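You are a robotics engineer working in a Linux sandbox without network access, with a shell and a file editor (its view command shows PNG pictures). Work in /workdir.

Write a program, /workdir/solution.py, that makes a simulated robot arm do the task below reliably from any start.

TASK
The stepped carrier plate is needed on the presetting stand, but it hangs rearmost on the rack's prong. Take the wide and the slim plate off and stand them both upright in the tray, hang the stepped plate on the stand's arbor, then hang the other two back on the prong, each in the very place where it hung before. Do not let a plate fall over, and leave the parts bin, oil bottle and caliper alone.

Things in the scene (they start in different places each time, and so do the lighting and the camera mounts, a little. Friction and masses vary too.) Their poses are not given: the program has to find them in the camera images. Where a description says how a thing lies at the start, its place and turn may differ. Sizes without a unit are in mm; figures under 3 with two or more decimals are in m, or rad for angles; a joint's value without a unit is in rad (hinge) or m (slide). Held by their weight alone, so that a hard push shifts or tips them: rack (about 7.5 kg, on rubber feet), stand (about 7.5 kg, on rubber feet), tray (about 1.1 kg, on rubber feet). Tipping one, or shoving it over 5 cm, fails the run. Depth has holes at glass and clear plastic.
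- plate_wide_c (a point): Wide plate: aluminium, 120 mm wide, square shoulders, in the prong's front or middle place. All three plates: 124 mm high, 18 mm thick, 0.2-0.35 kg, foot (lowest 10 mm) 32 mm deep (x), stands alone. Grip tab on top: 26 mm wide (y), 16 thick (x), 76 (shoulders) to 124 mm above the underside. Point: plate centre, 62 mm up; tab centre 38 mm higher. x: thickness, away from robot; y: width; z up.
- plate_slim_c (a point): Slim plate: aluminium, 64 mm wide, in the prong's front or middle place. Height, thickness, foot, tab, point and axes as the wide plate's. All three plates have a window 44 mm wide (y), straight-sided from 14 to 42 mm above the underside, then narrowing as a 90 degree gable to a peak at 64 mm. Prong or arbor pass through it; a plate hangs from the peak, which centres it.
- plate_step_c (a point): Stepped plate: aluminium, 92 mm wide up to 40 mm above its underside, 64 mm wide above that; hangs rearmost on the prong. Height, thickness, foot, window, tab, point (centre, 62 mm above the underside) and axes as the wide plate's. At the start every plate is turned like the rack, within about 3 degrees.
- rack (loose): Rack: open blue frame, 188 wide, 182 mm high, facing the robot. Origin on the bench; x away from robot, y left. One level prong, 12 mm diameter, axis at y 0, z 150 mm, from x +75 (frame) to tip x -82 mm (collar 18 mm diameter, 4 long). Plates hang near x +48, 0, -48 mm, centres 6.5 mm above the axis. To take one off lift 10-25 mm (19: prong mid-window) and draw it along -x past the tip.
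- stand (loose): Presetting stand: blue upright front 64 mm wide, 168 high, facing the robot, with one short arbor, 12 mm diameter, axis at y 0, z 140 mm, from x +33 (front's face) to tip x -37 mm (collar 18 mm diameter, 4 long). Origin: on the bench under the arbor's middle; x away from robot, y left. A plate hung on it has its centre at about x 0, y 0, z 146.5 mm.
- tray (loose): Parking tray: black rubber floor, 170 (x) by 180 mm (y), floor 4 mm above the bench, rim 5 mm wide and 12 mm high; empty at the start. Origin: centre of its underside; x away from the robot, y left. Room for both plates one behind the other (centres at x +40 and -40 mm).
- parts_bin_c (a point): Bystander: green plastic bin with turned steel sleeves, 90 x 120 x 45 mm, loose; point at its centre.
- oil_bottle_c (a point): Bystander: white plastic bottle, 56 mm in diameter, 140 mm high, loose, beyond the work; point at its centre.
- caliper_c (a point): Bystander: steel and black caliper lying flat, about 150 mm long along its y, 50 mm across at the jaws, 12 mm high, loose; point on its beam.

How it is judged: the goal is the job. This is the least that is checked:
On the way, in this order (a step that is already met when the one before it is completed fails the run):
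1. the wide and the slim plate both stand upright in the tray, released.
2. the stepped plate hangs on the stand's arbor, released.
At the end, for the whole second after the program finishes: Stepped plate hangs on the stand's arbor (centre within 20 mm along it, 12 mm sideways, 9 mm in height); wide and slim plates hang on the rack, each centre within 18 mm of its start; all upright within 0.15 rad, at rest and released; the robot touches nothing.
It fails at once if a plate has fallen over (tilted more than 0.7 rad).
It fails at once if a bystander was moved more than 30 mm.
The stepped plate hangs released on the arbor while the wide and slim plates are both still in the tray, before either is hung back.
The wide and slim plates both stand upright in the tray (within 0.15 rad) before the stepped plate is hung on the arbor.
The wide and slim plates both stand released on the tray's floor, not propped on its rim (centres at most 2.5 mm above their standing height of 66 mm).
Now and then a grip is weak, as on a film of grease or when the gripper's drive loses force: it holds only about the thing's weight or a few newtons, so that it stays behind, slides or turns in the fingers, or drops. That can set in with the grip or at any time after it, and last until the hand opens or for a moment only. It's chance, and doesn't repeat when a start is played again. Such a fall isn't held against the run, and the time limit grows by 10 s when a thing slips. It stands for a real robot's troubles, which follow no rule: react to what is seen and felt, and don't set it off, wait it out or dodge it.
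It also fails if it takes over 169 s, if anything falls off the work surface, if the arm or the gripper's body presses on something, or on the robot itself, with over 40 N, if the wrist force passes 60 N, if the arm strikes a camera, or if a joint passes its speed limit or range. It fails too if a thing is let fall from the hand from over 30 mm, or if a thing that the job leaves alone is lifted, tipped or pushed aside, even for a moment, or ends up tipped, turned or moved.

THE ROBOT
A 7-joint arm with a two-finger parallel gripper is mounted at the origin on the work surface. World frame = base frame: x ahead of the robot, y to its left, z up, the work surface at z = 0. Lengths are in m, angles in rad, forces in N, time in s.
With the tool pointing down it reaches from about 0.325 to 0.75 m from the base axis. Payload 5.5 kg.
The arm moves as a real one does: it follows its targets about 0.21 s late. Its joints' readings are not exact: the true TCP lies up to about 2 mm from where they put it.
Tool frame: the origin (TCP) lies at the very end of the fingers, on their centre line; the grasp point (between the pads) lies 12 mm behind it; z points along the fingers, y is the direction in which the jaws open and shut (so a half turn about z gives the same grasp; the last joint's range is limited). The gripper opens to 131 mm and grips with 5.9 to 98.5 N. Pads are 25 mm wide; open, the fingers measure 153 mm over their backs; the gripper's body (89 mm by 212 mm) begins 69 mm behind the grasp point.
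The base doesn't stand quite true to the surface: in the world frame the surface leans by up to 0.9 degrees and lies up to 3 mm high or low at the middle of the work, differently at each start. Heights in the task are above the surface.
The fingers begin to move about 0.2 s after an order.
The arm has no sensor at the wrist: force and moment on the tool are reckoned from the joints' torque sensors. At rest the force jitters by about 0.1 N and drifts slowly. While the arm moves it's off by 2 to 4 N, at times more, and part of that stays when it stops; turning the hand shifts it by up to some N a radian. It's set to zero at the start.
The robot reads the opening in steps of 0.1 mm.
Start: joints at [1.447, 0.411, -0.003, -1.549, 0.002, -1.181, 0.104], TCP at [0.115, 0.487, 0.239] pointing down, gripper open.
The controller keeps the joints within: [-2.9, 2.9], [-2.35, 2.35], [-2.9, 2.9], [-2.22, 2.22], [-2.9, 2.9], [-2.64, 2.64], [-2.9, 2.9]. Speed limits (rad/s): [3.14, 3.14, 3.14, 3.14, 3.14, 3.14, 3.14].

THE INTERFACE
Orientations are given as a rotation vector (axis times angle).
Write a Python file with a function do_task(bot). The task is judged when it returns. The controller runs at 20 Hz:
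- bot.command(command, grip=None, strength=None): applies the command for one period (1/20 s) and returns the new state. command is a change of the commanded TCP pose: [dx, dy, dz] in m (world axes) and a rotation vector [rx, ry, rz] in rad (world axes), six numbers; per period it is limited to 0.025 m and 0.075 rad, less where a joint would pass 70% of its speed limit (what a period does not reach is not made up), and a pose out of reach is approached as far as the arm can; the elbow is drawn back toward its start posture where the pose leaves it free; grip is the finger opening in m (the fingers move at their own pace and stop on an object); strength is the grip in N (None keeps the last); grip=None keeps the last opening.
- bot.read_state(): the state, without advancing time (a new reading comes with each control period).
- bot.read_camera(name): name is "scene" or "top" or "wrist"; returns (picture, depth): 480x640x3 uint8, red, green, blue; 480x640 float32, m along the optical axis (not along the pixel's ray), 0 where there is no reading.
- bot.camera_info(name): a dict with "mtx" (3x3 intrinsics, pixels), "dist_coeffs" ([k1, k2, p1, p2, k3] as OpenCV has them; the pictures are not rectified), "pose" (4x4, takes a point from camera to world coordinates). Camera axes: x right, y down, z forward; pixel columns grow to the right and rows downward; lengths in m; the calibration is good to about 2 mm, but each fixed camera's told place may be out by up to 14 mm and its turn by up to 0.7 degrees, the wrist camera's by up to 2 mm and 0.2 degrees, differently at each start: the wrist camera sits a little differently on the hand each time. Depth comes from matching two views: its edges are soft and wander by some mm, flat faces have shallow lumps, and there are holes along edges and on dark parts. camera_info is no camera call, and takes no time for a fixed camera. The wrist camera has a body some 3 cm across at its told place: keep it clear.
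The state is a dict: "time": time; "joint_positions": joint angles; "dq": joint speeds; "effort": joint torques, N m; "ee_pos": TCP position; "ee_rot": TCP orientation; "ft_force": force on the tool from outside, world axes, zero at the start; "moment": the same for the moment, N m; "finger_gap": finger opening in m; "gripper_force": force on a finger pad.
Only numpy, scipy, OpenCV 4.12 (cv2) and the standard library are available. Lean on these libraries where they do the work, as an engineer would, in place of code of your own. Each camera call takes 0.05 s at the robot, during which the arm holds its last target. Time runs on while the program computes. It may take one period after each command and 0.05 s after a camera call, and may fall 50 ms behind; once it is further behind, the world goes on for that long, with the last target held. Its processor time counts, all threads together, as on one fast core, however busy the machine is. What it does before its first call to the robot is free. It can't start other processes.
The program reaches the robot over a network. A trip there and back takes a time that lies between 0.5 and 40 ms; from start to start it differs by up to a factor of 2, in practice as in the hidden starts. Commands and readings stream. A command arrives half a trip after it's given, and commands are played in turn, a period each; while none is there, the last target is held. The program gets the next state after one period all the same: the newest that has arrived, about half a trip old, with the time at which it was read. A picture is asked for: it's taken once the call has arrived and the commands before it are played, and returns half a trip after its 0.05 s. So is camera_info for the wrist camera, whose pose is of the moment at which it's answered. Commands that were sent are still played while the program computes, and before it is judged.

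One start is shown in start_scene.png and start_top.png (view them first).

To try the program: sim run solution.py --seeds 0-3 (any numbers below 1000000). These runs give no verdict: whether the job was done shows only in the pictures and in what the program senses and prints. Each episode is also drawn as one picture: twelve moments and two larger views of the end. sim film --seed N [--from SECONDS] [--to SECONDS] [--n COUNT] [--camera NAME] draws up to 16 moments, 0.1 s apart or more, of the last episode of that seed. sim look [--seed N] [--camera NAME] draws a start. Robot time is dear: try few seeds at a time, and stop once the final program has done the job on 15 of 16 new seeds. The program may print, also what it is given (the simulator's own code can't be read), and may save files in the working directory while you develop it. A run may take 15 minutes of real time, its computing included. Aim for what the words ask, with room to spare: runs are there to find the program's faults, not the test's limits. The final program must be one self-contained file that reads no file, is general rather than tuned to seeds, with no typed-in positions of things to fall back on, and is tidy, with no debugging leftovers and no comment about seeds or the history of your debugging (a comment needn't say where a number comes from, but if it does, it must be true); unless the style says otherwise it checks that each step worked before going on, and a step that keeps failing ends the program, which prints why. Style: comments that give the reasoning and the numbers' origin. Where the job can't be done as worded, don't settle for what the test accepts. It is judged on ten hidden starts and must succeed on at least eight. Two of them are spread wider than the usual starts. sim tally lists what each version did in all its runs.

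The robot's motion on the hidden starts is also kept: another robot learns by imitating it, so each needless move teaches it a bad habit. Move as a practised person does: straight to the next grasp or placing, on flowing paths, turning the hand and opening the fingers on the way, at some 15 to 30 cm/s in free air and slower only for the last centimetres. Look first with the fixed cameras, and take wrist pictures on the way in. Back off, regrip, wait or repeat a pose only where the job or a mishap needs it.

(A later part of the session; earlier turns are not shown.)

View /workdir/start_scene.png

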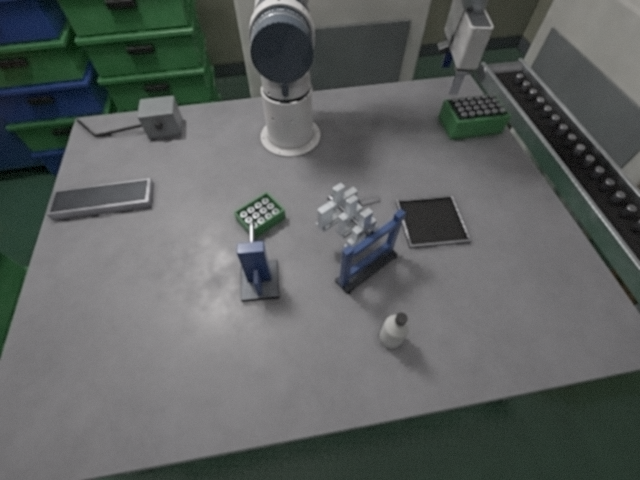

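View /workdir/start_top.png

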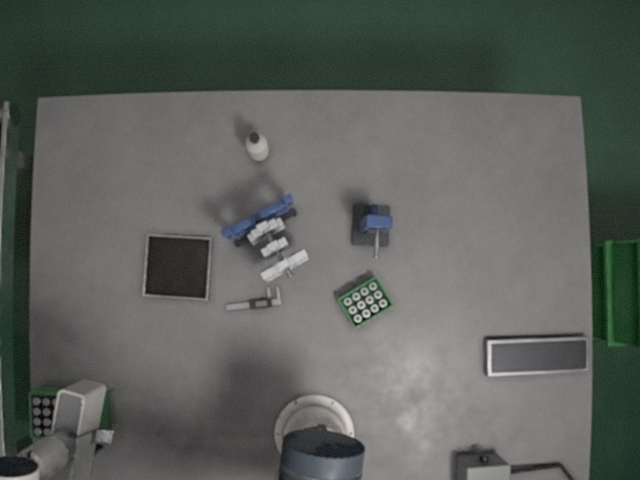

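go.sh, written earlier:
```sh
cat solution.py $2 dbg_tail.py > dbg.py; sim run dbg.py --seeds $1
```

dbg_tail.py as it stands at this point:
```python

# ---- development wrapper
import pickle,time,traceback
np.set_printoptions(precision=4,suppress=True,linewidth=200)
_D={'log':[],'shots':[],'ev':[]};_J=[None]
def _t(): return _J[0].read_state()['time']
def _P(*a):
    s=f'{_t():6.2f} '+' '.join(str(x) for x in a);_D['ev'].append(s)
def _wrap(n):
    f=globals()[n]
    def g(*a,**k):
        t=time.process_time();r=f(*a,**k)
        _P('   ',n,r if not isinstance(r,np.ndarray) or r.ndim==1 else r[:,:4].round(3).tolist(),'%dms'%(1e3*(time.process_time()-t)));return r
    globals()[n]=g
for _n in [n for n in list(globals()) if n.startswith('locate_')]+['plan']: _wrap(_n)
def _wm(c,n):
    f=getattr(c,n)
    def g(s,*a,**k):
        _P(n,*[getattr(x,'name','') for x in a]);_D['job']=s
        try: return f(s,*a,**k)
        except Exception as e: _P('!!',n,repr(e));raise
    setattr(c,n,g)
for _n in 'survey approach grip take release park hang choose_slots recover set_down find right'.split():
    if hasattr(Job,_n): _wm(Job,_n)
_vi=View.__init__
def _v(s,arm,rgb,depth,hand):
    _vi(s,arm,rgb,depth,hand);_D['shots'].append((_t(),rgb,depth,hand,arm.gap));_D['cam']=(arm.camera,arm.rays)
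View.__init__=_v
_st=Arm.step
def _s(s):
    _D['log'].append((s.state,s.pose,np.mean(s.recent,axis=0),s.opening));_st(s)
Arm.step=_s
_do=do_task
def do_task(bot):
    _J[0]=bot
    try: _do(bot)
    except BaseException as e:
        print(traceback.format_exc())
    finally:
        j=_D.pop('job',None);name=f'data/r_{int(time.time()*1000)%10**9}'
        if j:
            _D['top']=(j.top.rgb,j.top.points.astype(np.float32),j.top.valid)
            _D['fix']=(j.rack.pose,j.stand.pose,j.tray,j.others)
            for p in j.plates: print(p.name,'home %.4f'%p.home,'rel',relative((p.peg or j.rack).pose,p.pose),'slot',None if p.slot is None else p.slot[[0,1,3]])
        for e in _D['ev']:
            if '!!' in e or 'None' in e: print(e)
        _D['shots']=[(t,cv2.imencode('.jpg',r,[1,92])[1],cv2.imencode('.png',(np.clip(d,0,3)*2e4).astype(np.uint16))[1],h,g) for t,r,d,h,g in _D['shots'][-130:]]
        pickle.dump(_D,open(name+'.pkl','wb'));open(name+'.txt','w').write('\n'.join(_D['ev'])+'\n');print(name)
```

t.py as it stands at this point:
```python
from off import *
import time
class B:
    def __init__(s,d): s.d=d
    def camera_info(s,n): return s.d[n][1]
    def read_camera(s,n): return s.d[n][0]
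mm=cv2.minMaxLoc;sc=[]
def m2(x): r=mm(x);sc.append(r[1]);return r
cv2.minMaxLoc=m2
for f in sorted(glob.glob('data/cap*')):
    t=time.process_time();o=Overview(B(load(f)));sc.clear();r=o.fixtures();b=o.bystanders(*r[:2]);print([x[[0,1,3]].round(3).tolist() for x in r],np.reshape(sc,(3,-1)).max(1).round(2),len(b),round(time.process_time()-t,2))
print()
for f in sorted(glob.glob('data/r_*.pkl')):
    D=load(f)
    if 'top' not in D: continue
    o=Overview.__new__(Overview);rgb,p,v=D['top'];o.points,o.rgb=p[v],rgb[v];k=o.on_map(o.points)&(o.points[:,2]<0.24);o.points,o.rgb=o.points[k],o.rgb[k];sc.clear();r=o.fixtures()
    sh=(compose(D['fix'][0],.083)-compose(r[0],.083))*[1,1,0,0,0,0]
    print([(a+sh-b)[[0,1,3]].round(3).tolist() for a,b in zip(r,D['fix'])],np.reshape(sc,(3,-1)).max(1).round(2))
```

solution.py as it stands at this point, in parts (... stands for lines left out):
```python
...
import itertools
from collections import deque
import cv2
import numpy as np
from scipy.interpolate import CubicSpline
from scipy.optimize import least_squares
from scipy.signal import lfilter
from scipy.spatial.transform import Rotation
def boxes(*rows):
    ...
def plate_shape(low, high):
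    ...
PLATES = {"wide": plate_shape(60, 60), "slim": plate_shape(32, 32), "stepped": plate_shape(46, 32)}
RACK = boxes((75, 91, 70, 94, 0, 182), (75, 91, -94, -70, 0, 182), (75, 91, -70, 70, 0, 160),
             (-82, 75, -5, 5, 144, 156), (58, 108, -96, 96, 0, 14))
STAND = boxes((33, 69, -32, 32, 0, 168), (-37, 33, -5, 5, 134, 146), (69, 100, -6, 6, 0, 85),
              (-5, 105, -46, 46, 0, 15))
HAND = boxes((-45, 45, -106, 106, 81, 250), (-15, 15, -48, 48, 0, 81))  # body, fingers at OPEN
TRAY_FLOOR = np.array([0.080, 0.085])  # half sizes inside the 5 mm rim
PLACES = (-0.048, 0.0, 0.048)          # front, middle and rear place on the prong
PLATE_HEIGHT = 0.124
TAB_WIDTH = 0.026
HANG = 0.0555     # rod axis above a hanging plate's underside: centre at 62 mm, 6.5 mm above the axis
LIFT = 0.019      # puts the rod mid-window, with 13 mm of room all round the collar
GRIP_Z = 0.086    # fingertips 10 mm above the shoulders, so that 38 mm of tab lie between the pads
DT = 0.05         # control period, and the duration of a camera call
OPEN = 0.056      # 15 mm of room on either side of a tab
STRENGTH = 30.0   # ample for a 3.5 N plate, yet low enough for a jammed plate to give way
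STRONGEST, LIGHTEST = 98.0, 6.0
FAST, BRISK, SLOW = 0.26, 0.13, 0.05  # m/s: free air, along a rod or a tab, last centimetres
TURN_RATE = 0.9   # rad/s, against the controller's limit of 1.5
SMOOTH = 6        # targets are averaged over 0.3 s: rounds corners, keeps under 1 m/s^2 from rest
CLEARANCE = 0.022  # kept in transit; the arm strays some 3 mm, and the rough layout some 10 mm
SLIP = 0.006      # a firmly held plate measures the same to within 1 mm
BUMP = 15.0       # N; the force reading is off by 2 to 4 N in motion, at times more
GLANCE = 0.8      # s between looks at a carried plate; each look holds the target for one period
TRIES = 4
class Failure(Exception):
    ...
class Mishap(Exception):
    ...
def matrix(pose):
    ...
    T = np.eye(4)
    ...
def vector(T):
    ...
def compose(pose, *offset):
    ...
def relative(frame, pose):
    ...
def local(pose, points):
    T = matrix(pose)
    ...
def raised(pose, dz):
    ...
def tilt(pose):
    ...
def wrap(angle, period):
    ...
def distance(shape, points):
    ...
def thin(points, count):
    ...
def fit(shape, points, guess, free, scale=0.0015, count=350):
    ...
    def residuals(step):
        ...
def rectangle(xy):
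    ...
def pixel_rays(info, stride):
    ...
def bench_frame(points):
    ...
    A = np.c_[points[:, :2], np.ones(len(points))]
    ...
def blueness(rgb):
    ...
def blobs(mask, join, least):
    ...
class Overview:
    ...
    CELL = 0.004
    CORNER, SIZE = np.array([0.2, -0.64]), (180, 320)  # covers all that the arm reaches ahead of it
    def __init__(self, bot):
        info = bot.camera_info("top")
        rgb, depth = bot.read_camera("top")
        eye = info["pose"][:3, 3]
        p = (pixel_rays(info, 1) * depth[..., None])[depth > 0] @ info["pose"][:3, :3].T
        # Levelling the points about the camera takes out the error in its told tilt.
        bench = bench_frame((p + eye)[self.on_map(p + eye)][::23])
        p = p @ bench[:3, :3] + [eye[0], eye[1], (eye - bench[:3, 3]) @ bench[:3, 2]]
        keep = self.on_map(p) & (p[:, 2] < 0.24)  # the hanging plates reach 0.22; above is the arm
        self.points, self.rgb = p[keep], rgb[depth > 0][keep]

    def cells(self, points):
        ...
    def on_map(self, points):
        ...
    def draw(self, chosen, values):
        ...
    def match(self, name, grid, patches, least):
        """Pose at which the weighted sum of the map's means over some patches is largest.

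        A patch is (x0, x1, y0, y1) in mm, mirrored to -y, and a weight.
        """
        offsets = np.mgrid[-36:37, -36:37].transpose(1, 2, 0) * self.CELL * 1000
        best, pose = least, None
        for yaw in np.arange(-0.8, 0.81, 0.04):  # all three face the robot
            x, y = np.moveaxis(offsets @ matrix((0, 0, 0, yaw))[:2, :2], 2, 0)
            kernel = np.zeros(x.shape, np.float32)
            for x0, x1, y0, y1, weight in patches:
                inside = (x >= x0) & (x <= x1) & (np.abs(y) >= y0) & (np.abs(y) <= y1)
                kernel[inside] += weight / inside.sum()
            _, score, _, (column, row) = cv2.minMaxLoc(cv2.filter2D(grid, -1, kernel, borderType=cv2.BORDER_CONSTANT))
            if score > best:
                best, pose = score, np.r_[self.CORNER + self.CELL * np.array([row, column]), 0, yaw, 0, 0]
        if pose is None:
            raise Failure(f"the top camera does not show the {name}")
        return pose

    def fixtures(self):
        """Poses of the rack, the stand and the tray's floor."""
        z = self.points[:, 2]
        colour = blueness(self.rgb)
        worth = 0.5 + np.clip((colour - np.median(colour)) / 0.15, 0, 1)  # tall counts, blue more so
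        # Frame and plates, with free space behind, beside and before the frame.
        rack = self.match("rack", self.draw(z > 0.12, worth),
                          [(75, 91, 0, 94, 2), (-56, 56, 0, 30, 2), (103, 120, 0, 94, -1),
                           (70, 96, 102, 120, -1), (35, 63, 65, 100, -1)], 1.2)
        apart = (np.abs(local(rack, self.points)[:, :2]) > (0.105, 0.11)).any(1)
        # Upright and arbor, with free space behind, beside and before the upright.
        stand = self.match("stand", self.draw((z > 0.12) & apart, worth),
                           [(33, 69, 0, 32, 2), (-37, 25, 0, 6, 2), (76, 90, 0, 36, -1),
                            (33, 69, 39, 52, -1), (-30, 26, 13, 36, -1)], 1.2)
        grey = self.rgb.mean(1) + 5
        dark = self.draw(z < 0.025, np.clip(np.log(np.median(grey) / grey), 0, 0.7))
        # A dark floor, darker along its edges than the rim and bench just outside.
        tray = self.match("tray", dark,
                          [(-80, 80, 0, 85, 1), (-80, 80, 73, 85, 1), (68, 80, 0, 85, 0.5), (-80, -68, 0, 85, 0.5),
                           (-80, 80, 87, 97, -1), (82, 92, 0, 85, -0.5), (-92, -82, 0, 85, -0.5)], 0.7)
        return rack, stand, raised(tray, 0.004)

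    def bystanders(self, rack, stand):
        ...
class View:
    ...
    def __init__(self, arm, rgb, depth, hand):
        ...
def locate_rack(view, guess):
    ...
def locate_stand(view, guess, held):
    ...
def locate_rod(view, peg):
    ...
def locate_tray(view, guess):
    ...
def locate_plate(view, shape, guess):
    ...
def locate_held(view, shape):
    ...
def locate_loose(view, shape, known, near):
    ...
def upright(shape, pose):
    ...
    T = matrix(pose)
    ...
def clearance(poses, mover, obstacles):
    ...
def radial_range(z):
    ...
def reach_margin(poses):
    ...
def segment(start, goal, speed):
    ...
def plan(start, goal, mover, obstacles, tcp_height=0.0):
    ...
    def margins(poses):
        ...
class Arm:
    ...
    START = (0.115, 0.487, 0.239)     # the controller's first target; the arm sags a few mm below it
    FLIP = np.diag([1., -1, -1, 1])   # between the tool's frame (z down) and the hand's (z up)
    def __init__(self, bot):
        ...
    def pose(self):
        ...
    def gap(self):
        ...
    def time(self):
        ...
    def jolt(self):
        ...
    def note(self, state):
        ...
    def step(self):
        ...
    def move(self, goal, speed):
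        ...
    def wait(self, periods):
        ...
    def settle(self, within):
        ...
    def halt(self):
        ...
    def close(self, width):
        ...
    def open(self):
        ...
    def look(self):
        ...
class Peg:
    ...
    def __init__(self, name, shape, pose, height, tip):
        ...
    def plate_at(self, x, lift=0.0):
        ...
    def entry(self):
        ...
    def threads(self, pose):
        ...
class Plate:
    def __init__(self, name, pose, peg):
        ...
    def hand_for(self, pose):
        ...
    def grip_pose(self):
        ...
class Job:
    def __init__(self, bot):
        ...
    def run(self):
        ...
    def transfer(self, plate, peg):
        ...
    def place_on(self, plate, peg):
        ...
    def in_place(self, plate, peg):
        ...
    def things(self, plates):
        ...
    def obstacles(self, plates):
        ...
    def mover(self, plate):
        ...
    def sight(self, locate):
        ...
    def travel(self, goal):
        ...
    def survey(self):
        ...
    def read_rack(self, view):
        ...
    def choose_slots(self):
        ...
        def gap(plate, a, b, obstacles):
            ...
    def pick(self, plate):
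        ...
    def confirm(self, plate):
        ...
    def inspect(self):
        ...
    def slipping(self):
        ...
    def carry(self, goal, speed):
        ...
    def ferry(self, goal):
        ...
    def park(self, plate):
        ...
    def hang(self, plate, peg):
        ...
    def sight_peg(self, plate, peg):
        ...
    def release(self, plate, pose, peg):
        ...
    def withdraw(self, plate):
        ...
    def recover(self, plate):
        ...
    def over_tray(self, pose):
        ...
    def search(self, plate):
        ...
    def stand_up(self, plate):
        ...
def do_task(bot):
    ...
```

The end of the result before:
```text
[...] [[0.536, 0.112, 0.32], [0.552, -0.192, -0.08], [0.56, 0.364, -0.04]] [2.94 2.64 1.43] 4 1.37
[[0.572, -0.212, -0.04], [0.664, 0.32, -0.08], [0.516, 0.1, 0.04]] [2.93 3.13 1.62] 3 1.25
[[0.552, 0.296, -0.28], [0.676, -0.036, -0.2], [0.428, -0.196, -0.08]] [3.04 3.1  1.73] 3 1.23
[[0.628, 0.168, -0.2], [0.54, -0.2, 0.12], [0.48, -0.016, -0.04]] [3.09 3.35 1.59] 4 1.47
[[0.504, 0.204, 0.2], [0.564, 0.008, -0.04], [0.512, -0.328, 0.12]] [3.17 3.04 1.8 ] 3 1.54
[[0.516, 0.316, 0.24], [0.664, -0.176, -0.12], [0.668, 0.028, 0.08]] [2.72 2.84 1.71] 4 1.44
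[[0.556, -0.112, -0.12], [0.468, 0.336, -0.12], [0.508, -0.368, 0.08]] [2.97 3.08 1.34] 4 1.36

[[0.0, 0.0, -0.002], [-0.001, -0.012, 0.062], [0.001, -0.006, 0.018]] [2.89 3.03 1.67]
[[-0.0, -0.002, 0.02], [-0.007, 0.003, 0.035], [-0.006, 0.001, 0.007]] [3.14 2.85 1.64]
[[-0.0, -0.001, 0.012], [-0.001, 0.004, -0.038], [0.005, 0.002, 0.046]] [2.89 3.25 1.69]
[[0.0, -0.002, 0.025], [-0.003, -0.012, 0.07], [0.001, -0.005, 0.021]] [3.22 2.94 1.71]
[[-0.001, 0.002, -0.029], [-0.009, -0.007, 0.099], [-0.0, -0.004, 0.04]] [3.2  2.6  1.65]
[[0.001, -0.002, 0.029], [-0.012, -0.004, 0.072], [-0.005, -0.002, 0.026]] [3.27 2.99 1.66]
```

```bash
cd /workdir; python3 - <<'E'
s=open('solution.py').read()
a=s.index('        offsets = np.mgrid');b=s.index('    def fixtures')
s=s[:a]+'''        size, pad = 33, 40  # cells: the template's radius, and that plus some room to search
        offsets = np.mgrid[-size:size + 1, -size:size + 1].transpose(1, 2, 0) * self.CELL * 1000

        def best(image, yaws):
            results = []
            for yaw in yaws:
                x, y = np.moveaxis(offsets @ matrix((0, 0, 0, yaw))[:2, :2], 2, 0)
                template = np.zeros(x.shape, np.float32)
                for x0, x1, y0, y1, weight in patches:
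                    inside = (x >= x0) & (x <= x1) & (np.abs(y) >= y0) & (np.abs(y) <= y1)
                    template[inside] += weight / inside.sum()
                _, score, _, corner = cv2.minMaxLoc(cv2.matchTemplate(image, template, cv2.TM_CCORR))
                results.append((score, corner[::-1], yaw))
            return max(results)

        # A few turns over the whole map (all three things face the robot), then fine ones at the spot.
        _, (row, column), yaw = best(np.pad(grid, size), np.linspace(-0.6, 0.6, 7))
        window = np.pad(grid, pad)[row:row + 2 * pad + 1, column:column + 2 * pad + 1]
        score, nudge, yaw = best(window, yaw + np.linspace(-0.21, 0.21, 15))
        if score < least:
            raise Failure(f"the top camera does not show the {name}")
        return np.r_[self.CORNER + self.CELL * (np.add((row, column), nudge) + size - pad), 0, yaw, 0, 0]

'''+s[b:]
s=s.replace('''        p = (pixel_rays(info, 1) * depth[..., None])[depth > 0] @ info["pose"][:3, :3].T
''','''        seen = depth > 0
        p = (pixel_rays(info, 1)[seen] * depth[seen, None]) @ info["pose"][:3, :3].T
''').replace("bench = bench_frame((p + eye)[self.on_map(p + eye)][::23])","sample = p[::23] + eye\n        bench = bench_frame(sample[self.on_map(sample)])").replace("rgb[depth > 0][keep]","rgb[seen][keep]")
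open('solution.py','w').write(s)
E
sed -i 's/np.reshape(sc,(3,-1))/np.reshape(sc,(3,-1))/' t.py; OMP_NUM_THREADS=1 OPENBLAS_NUM_THREADS=1 python3 t.py
python3 - <<'E'
s=open('/workdir/dbg_tail.py').read()
s=s.replace("'survey approach grip take release park hang choose_slots recover set_down find right'","'survey pick confirm release withdraw park hang choose_slots recover search stand_up'")
s=s.replace("            _D['top']=(j.top.rgb,j.top.points.astype(np.float32),j.top.valid)\n","            _D['end']=cv2.imencode('.png',bot.read_camera('top')[0])[1]\n")
s=s.replace("    _J[0]=bot\n","    _J[0]=bot\n    rc=bot.read_camera\n    class B:\n        def __getattr__(s,n): return getattr(_J[0],n)\n        def read_camera(s,n):\n            r=rc(n)\n            if n=='top': _D['top']=r+(_J[0].camera_info(n),)\n            return r\n").replace("try: _do(bot)","try: _do(B())")
open('/workdir/dbg_tail.py','w').write(s)
E
mkdir -p old; mv data/r_* old/; bash go.sh 13-16 | grep -v drawn
```

```text
[[0.564, 0.392, -0.26], [0.492, -0.32, 0.17], [0.624, -0.12, -0.17]] [3.04 2.84 1.67] 3 0.29
[[0.532, -0.016, -0.28], [0.644, -0.308, -0.14], [0.464, 0.164, -0.11]] [3.18 3.07 1.75] 3 0.25
[[0.504, -0.288, -0.29], [0.512, 0.276, -0.17], [0.588, -0.064, 0.03]] [3.19 2.79 1.59] 3 0.25
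[[0.54, 0.104, 0.37], [0.556, -0.192, -0.14], [0.56, 0.364, -0.03]] [2.89 2.73 1.47] 4 0.26
[[0.572, -0.208, -0.06], [0.66, 0.316, -0.03], [0.516, 0.1, 0.03]] [2.93 3.19 1.64] 3 0.25
[[0.556, 0.3, -0.32], [0.676, -0.036, -0.14], [0.428, -0.196, -0.09]] [3.05 3.12 1.72] 3 0.24
[[0.624, 0.164, -0.17], [0.54, -0.2, 0.14], [0.48, -0.016, -0.06]] [3.07 3.38 1.58] 3 0.24
[[0.508, 0.2, 0.23], [0.564, 0.008, 0.03], [0.512, -0.328, 0.11]] [3.16 3.01 1.79] 3 0.25
[[0.516, 0.316, 0.23], [0.66, -0.176, -0.14], [0.664, 0.028, 0.09]] [2.74 2.85 1.72] 4 0.24
[[0.556, -0.12, -0.11], [0.468, 0.336, -0.11], [0.508, -0.368, 0.08]] [3.   3.04 1.32] 4 0.25

[[0.0, 0.001, -0.012], [-0.001, -0.011, 0.082], [0.001, -0.006, -0.002]] [2.86 3.06 1.68]
[[-0.0, -0.003, 0.03], [-0.007, 0.002, 0.045], [-0.006, -0.0, -0.003]] [3.13 2.85 1.65]
[[-0.001, -0.003, 0.042], [-0.001, 0.002, -0.048], [0.004, -0.001, 0.036]] [2.91 3.25 1.69]
[[0.0, -0.0, 0.005], [-0.003, -0.011, 0.1], [0.0, -0.003, 0.001]] [3.26 2.95 1.71]
[[-0.001, 0.002, -0.029], [-0.009, -0.007, 0.079], [-0.0, -0.004, 0.03]] [3.2  2.6  1.66]
[[0.0, -0.001, 0.009], [-0.012, -0.006, 0.092], [-0.005, -0.004, 0.006]] [3.28 2.98 1.65]
seed 13: ran (47.73 s, 0.41 s of it while the program computed)
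  peaks (forces smoothed over 0.04 s; joint_speed as a share of its limit): {'wrist_N': 7.51, 'joint_speed': 0.28}
  printed:
    wide home -0.0471 rel [-0.0471  0.0007  0.0925 -0.0083  0.      0.0358] slot [0.04 0.   0.  ]
    slim home 0.0000 rel [ 0.0002  0.0023  0.0928 -0.0039  0.      0.04  ] slot [-0.04  0.    0.  ]
    stepped home 0.0508 rel [0.0005 0.0019 0.0835 0.0067 0.     0.017 ] slot None
    data/r_216609983
seed 14: ran (53.14 s, 0.41 s of it while the program computed)
  peaks (forces smoothed over 0.04 s; joint_speed as a share of its limit): {'wrist_N': 5.14, 'joint_speed': 0.28}
  printed:
    wide home -0.0457 rel [-0.0456 -0.0007  0.0933  0.0087  0.     -0.0025] slot [0.04 0.   0.  ]
    slim home 0.0058 rel [ 0.0062  0.0034  0.0937 -0.0085  0.      0.0225] slot [-0.04  0.    0.  ]
    stepped home 0.0528 rel [-0.0001  0.0027  0.0834 -0.0044  0.      0.0305] slot None
    data/r_216616525
seed 15: ran (50.31 s, 0.36 s of it while the program computed)
  peaks (forces smoothed over 0.04 s; joint_speed as a share of its limit): {'wrist_N': 15.49, 'joint_speed': 0.24}
  printed:
    stepped plate: it stayed behind, or the grip is weak
    slim home -0.0464 rel [-0.0459  0.0001  0.0934 -0.0097 -0.      0.0148] slot [0.04 0.   0.  ]
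    wide home 0.0005 rel [ 0.0008  0.0003  0.0939 -0.0152  0.      0.0334] slot [-0.04  0.    0.  ]
    stepped home 0.0529 rel [-0.      0.0025  0.0836 -0.002   0.      0.0241] slot None
     21.93 !! pick Mishap('it stayed behind, or the grip is weak')
    data/r_216637186
seed 16: ran (50.42 s, 0.38 s of it while the program computed)
  peaks (forces smoothed over 0.04 s; joint_speed as a share of its limit): {'wrist_N': 15.4, 'joint_speed': 0.29}
  printed:
    wide home -0.0487 rel [-0.0487  0.0002  0.0929  0.0132  0.      0.0277] slot [0.04 0.   0.  ]
    slim home 0.0009 rel [0.0017 0.0071 0.0935 0.0083 0.     0.0965] slot [-0.04  0.    0.  ]
    stepped home 0.0519 rel [ 0.0006  0.0051  0.0841 -0.0271  0.      0.0595] slot None
    data/r_216616896
4 run
```

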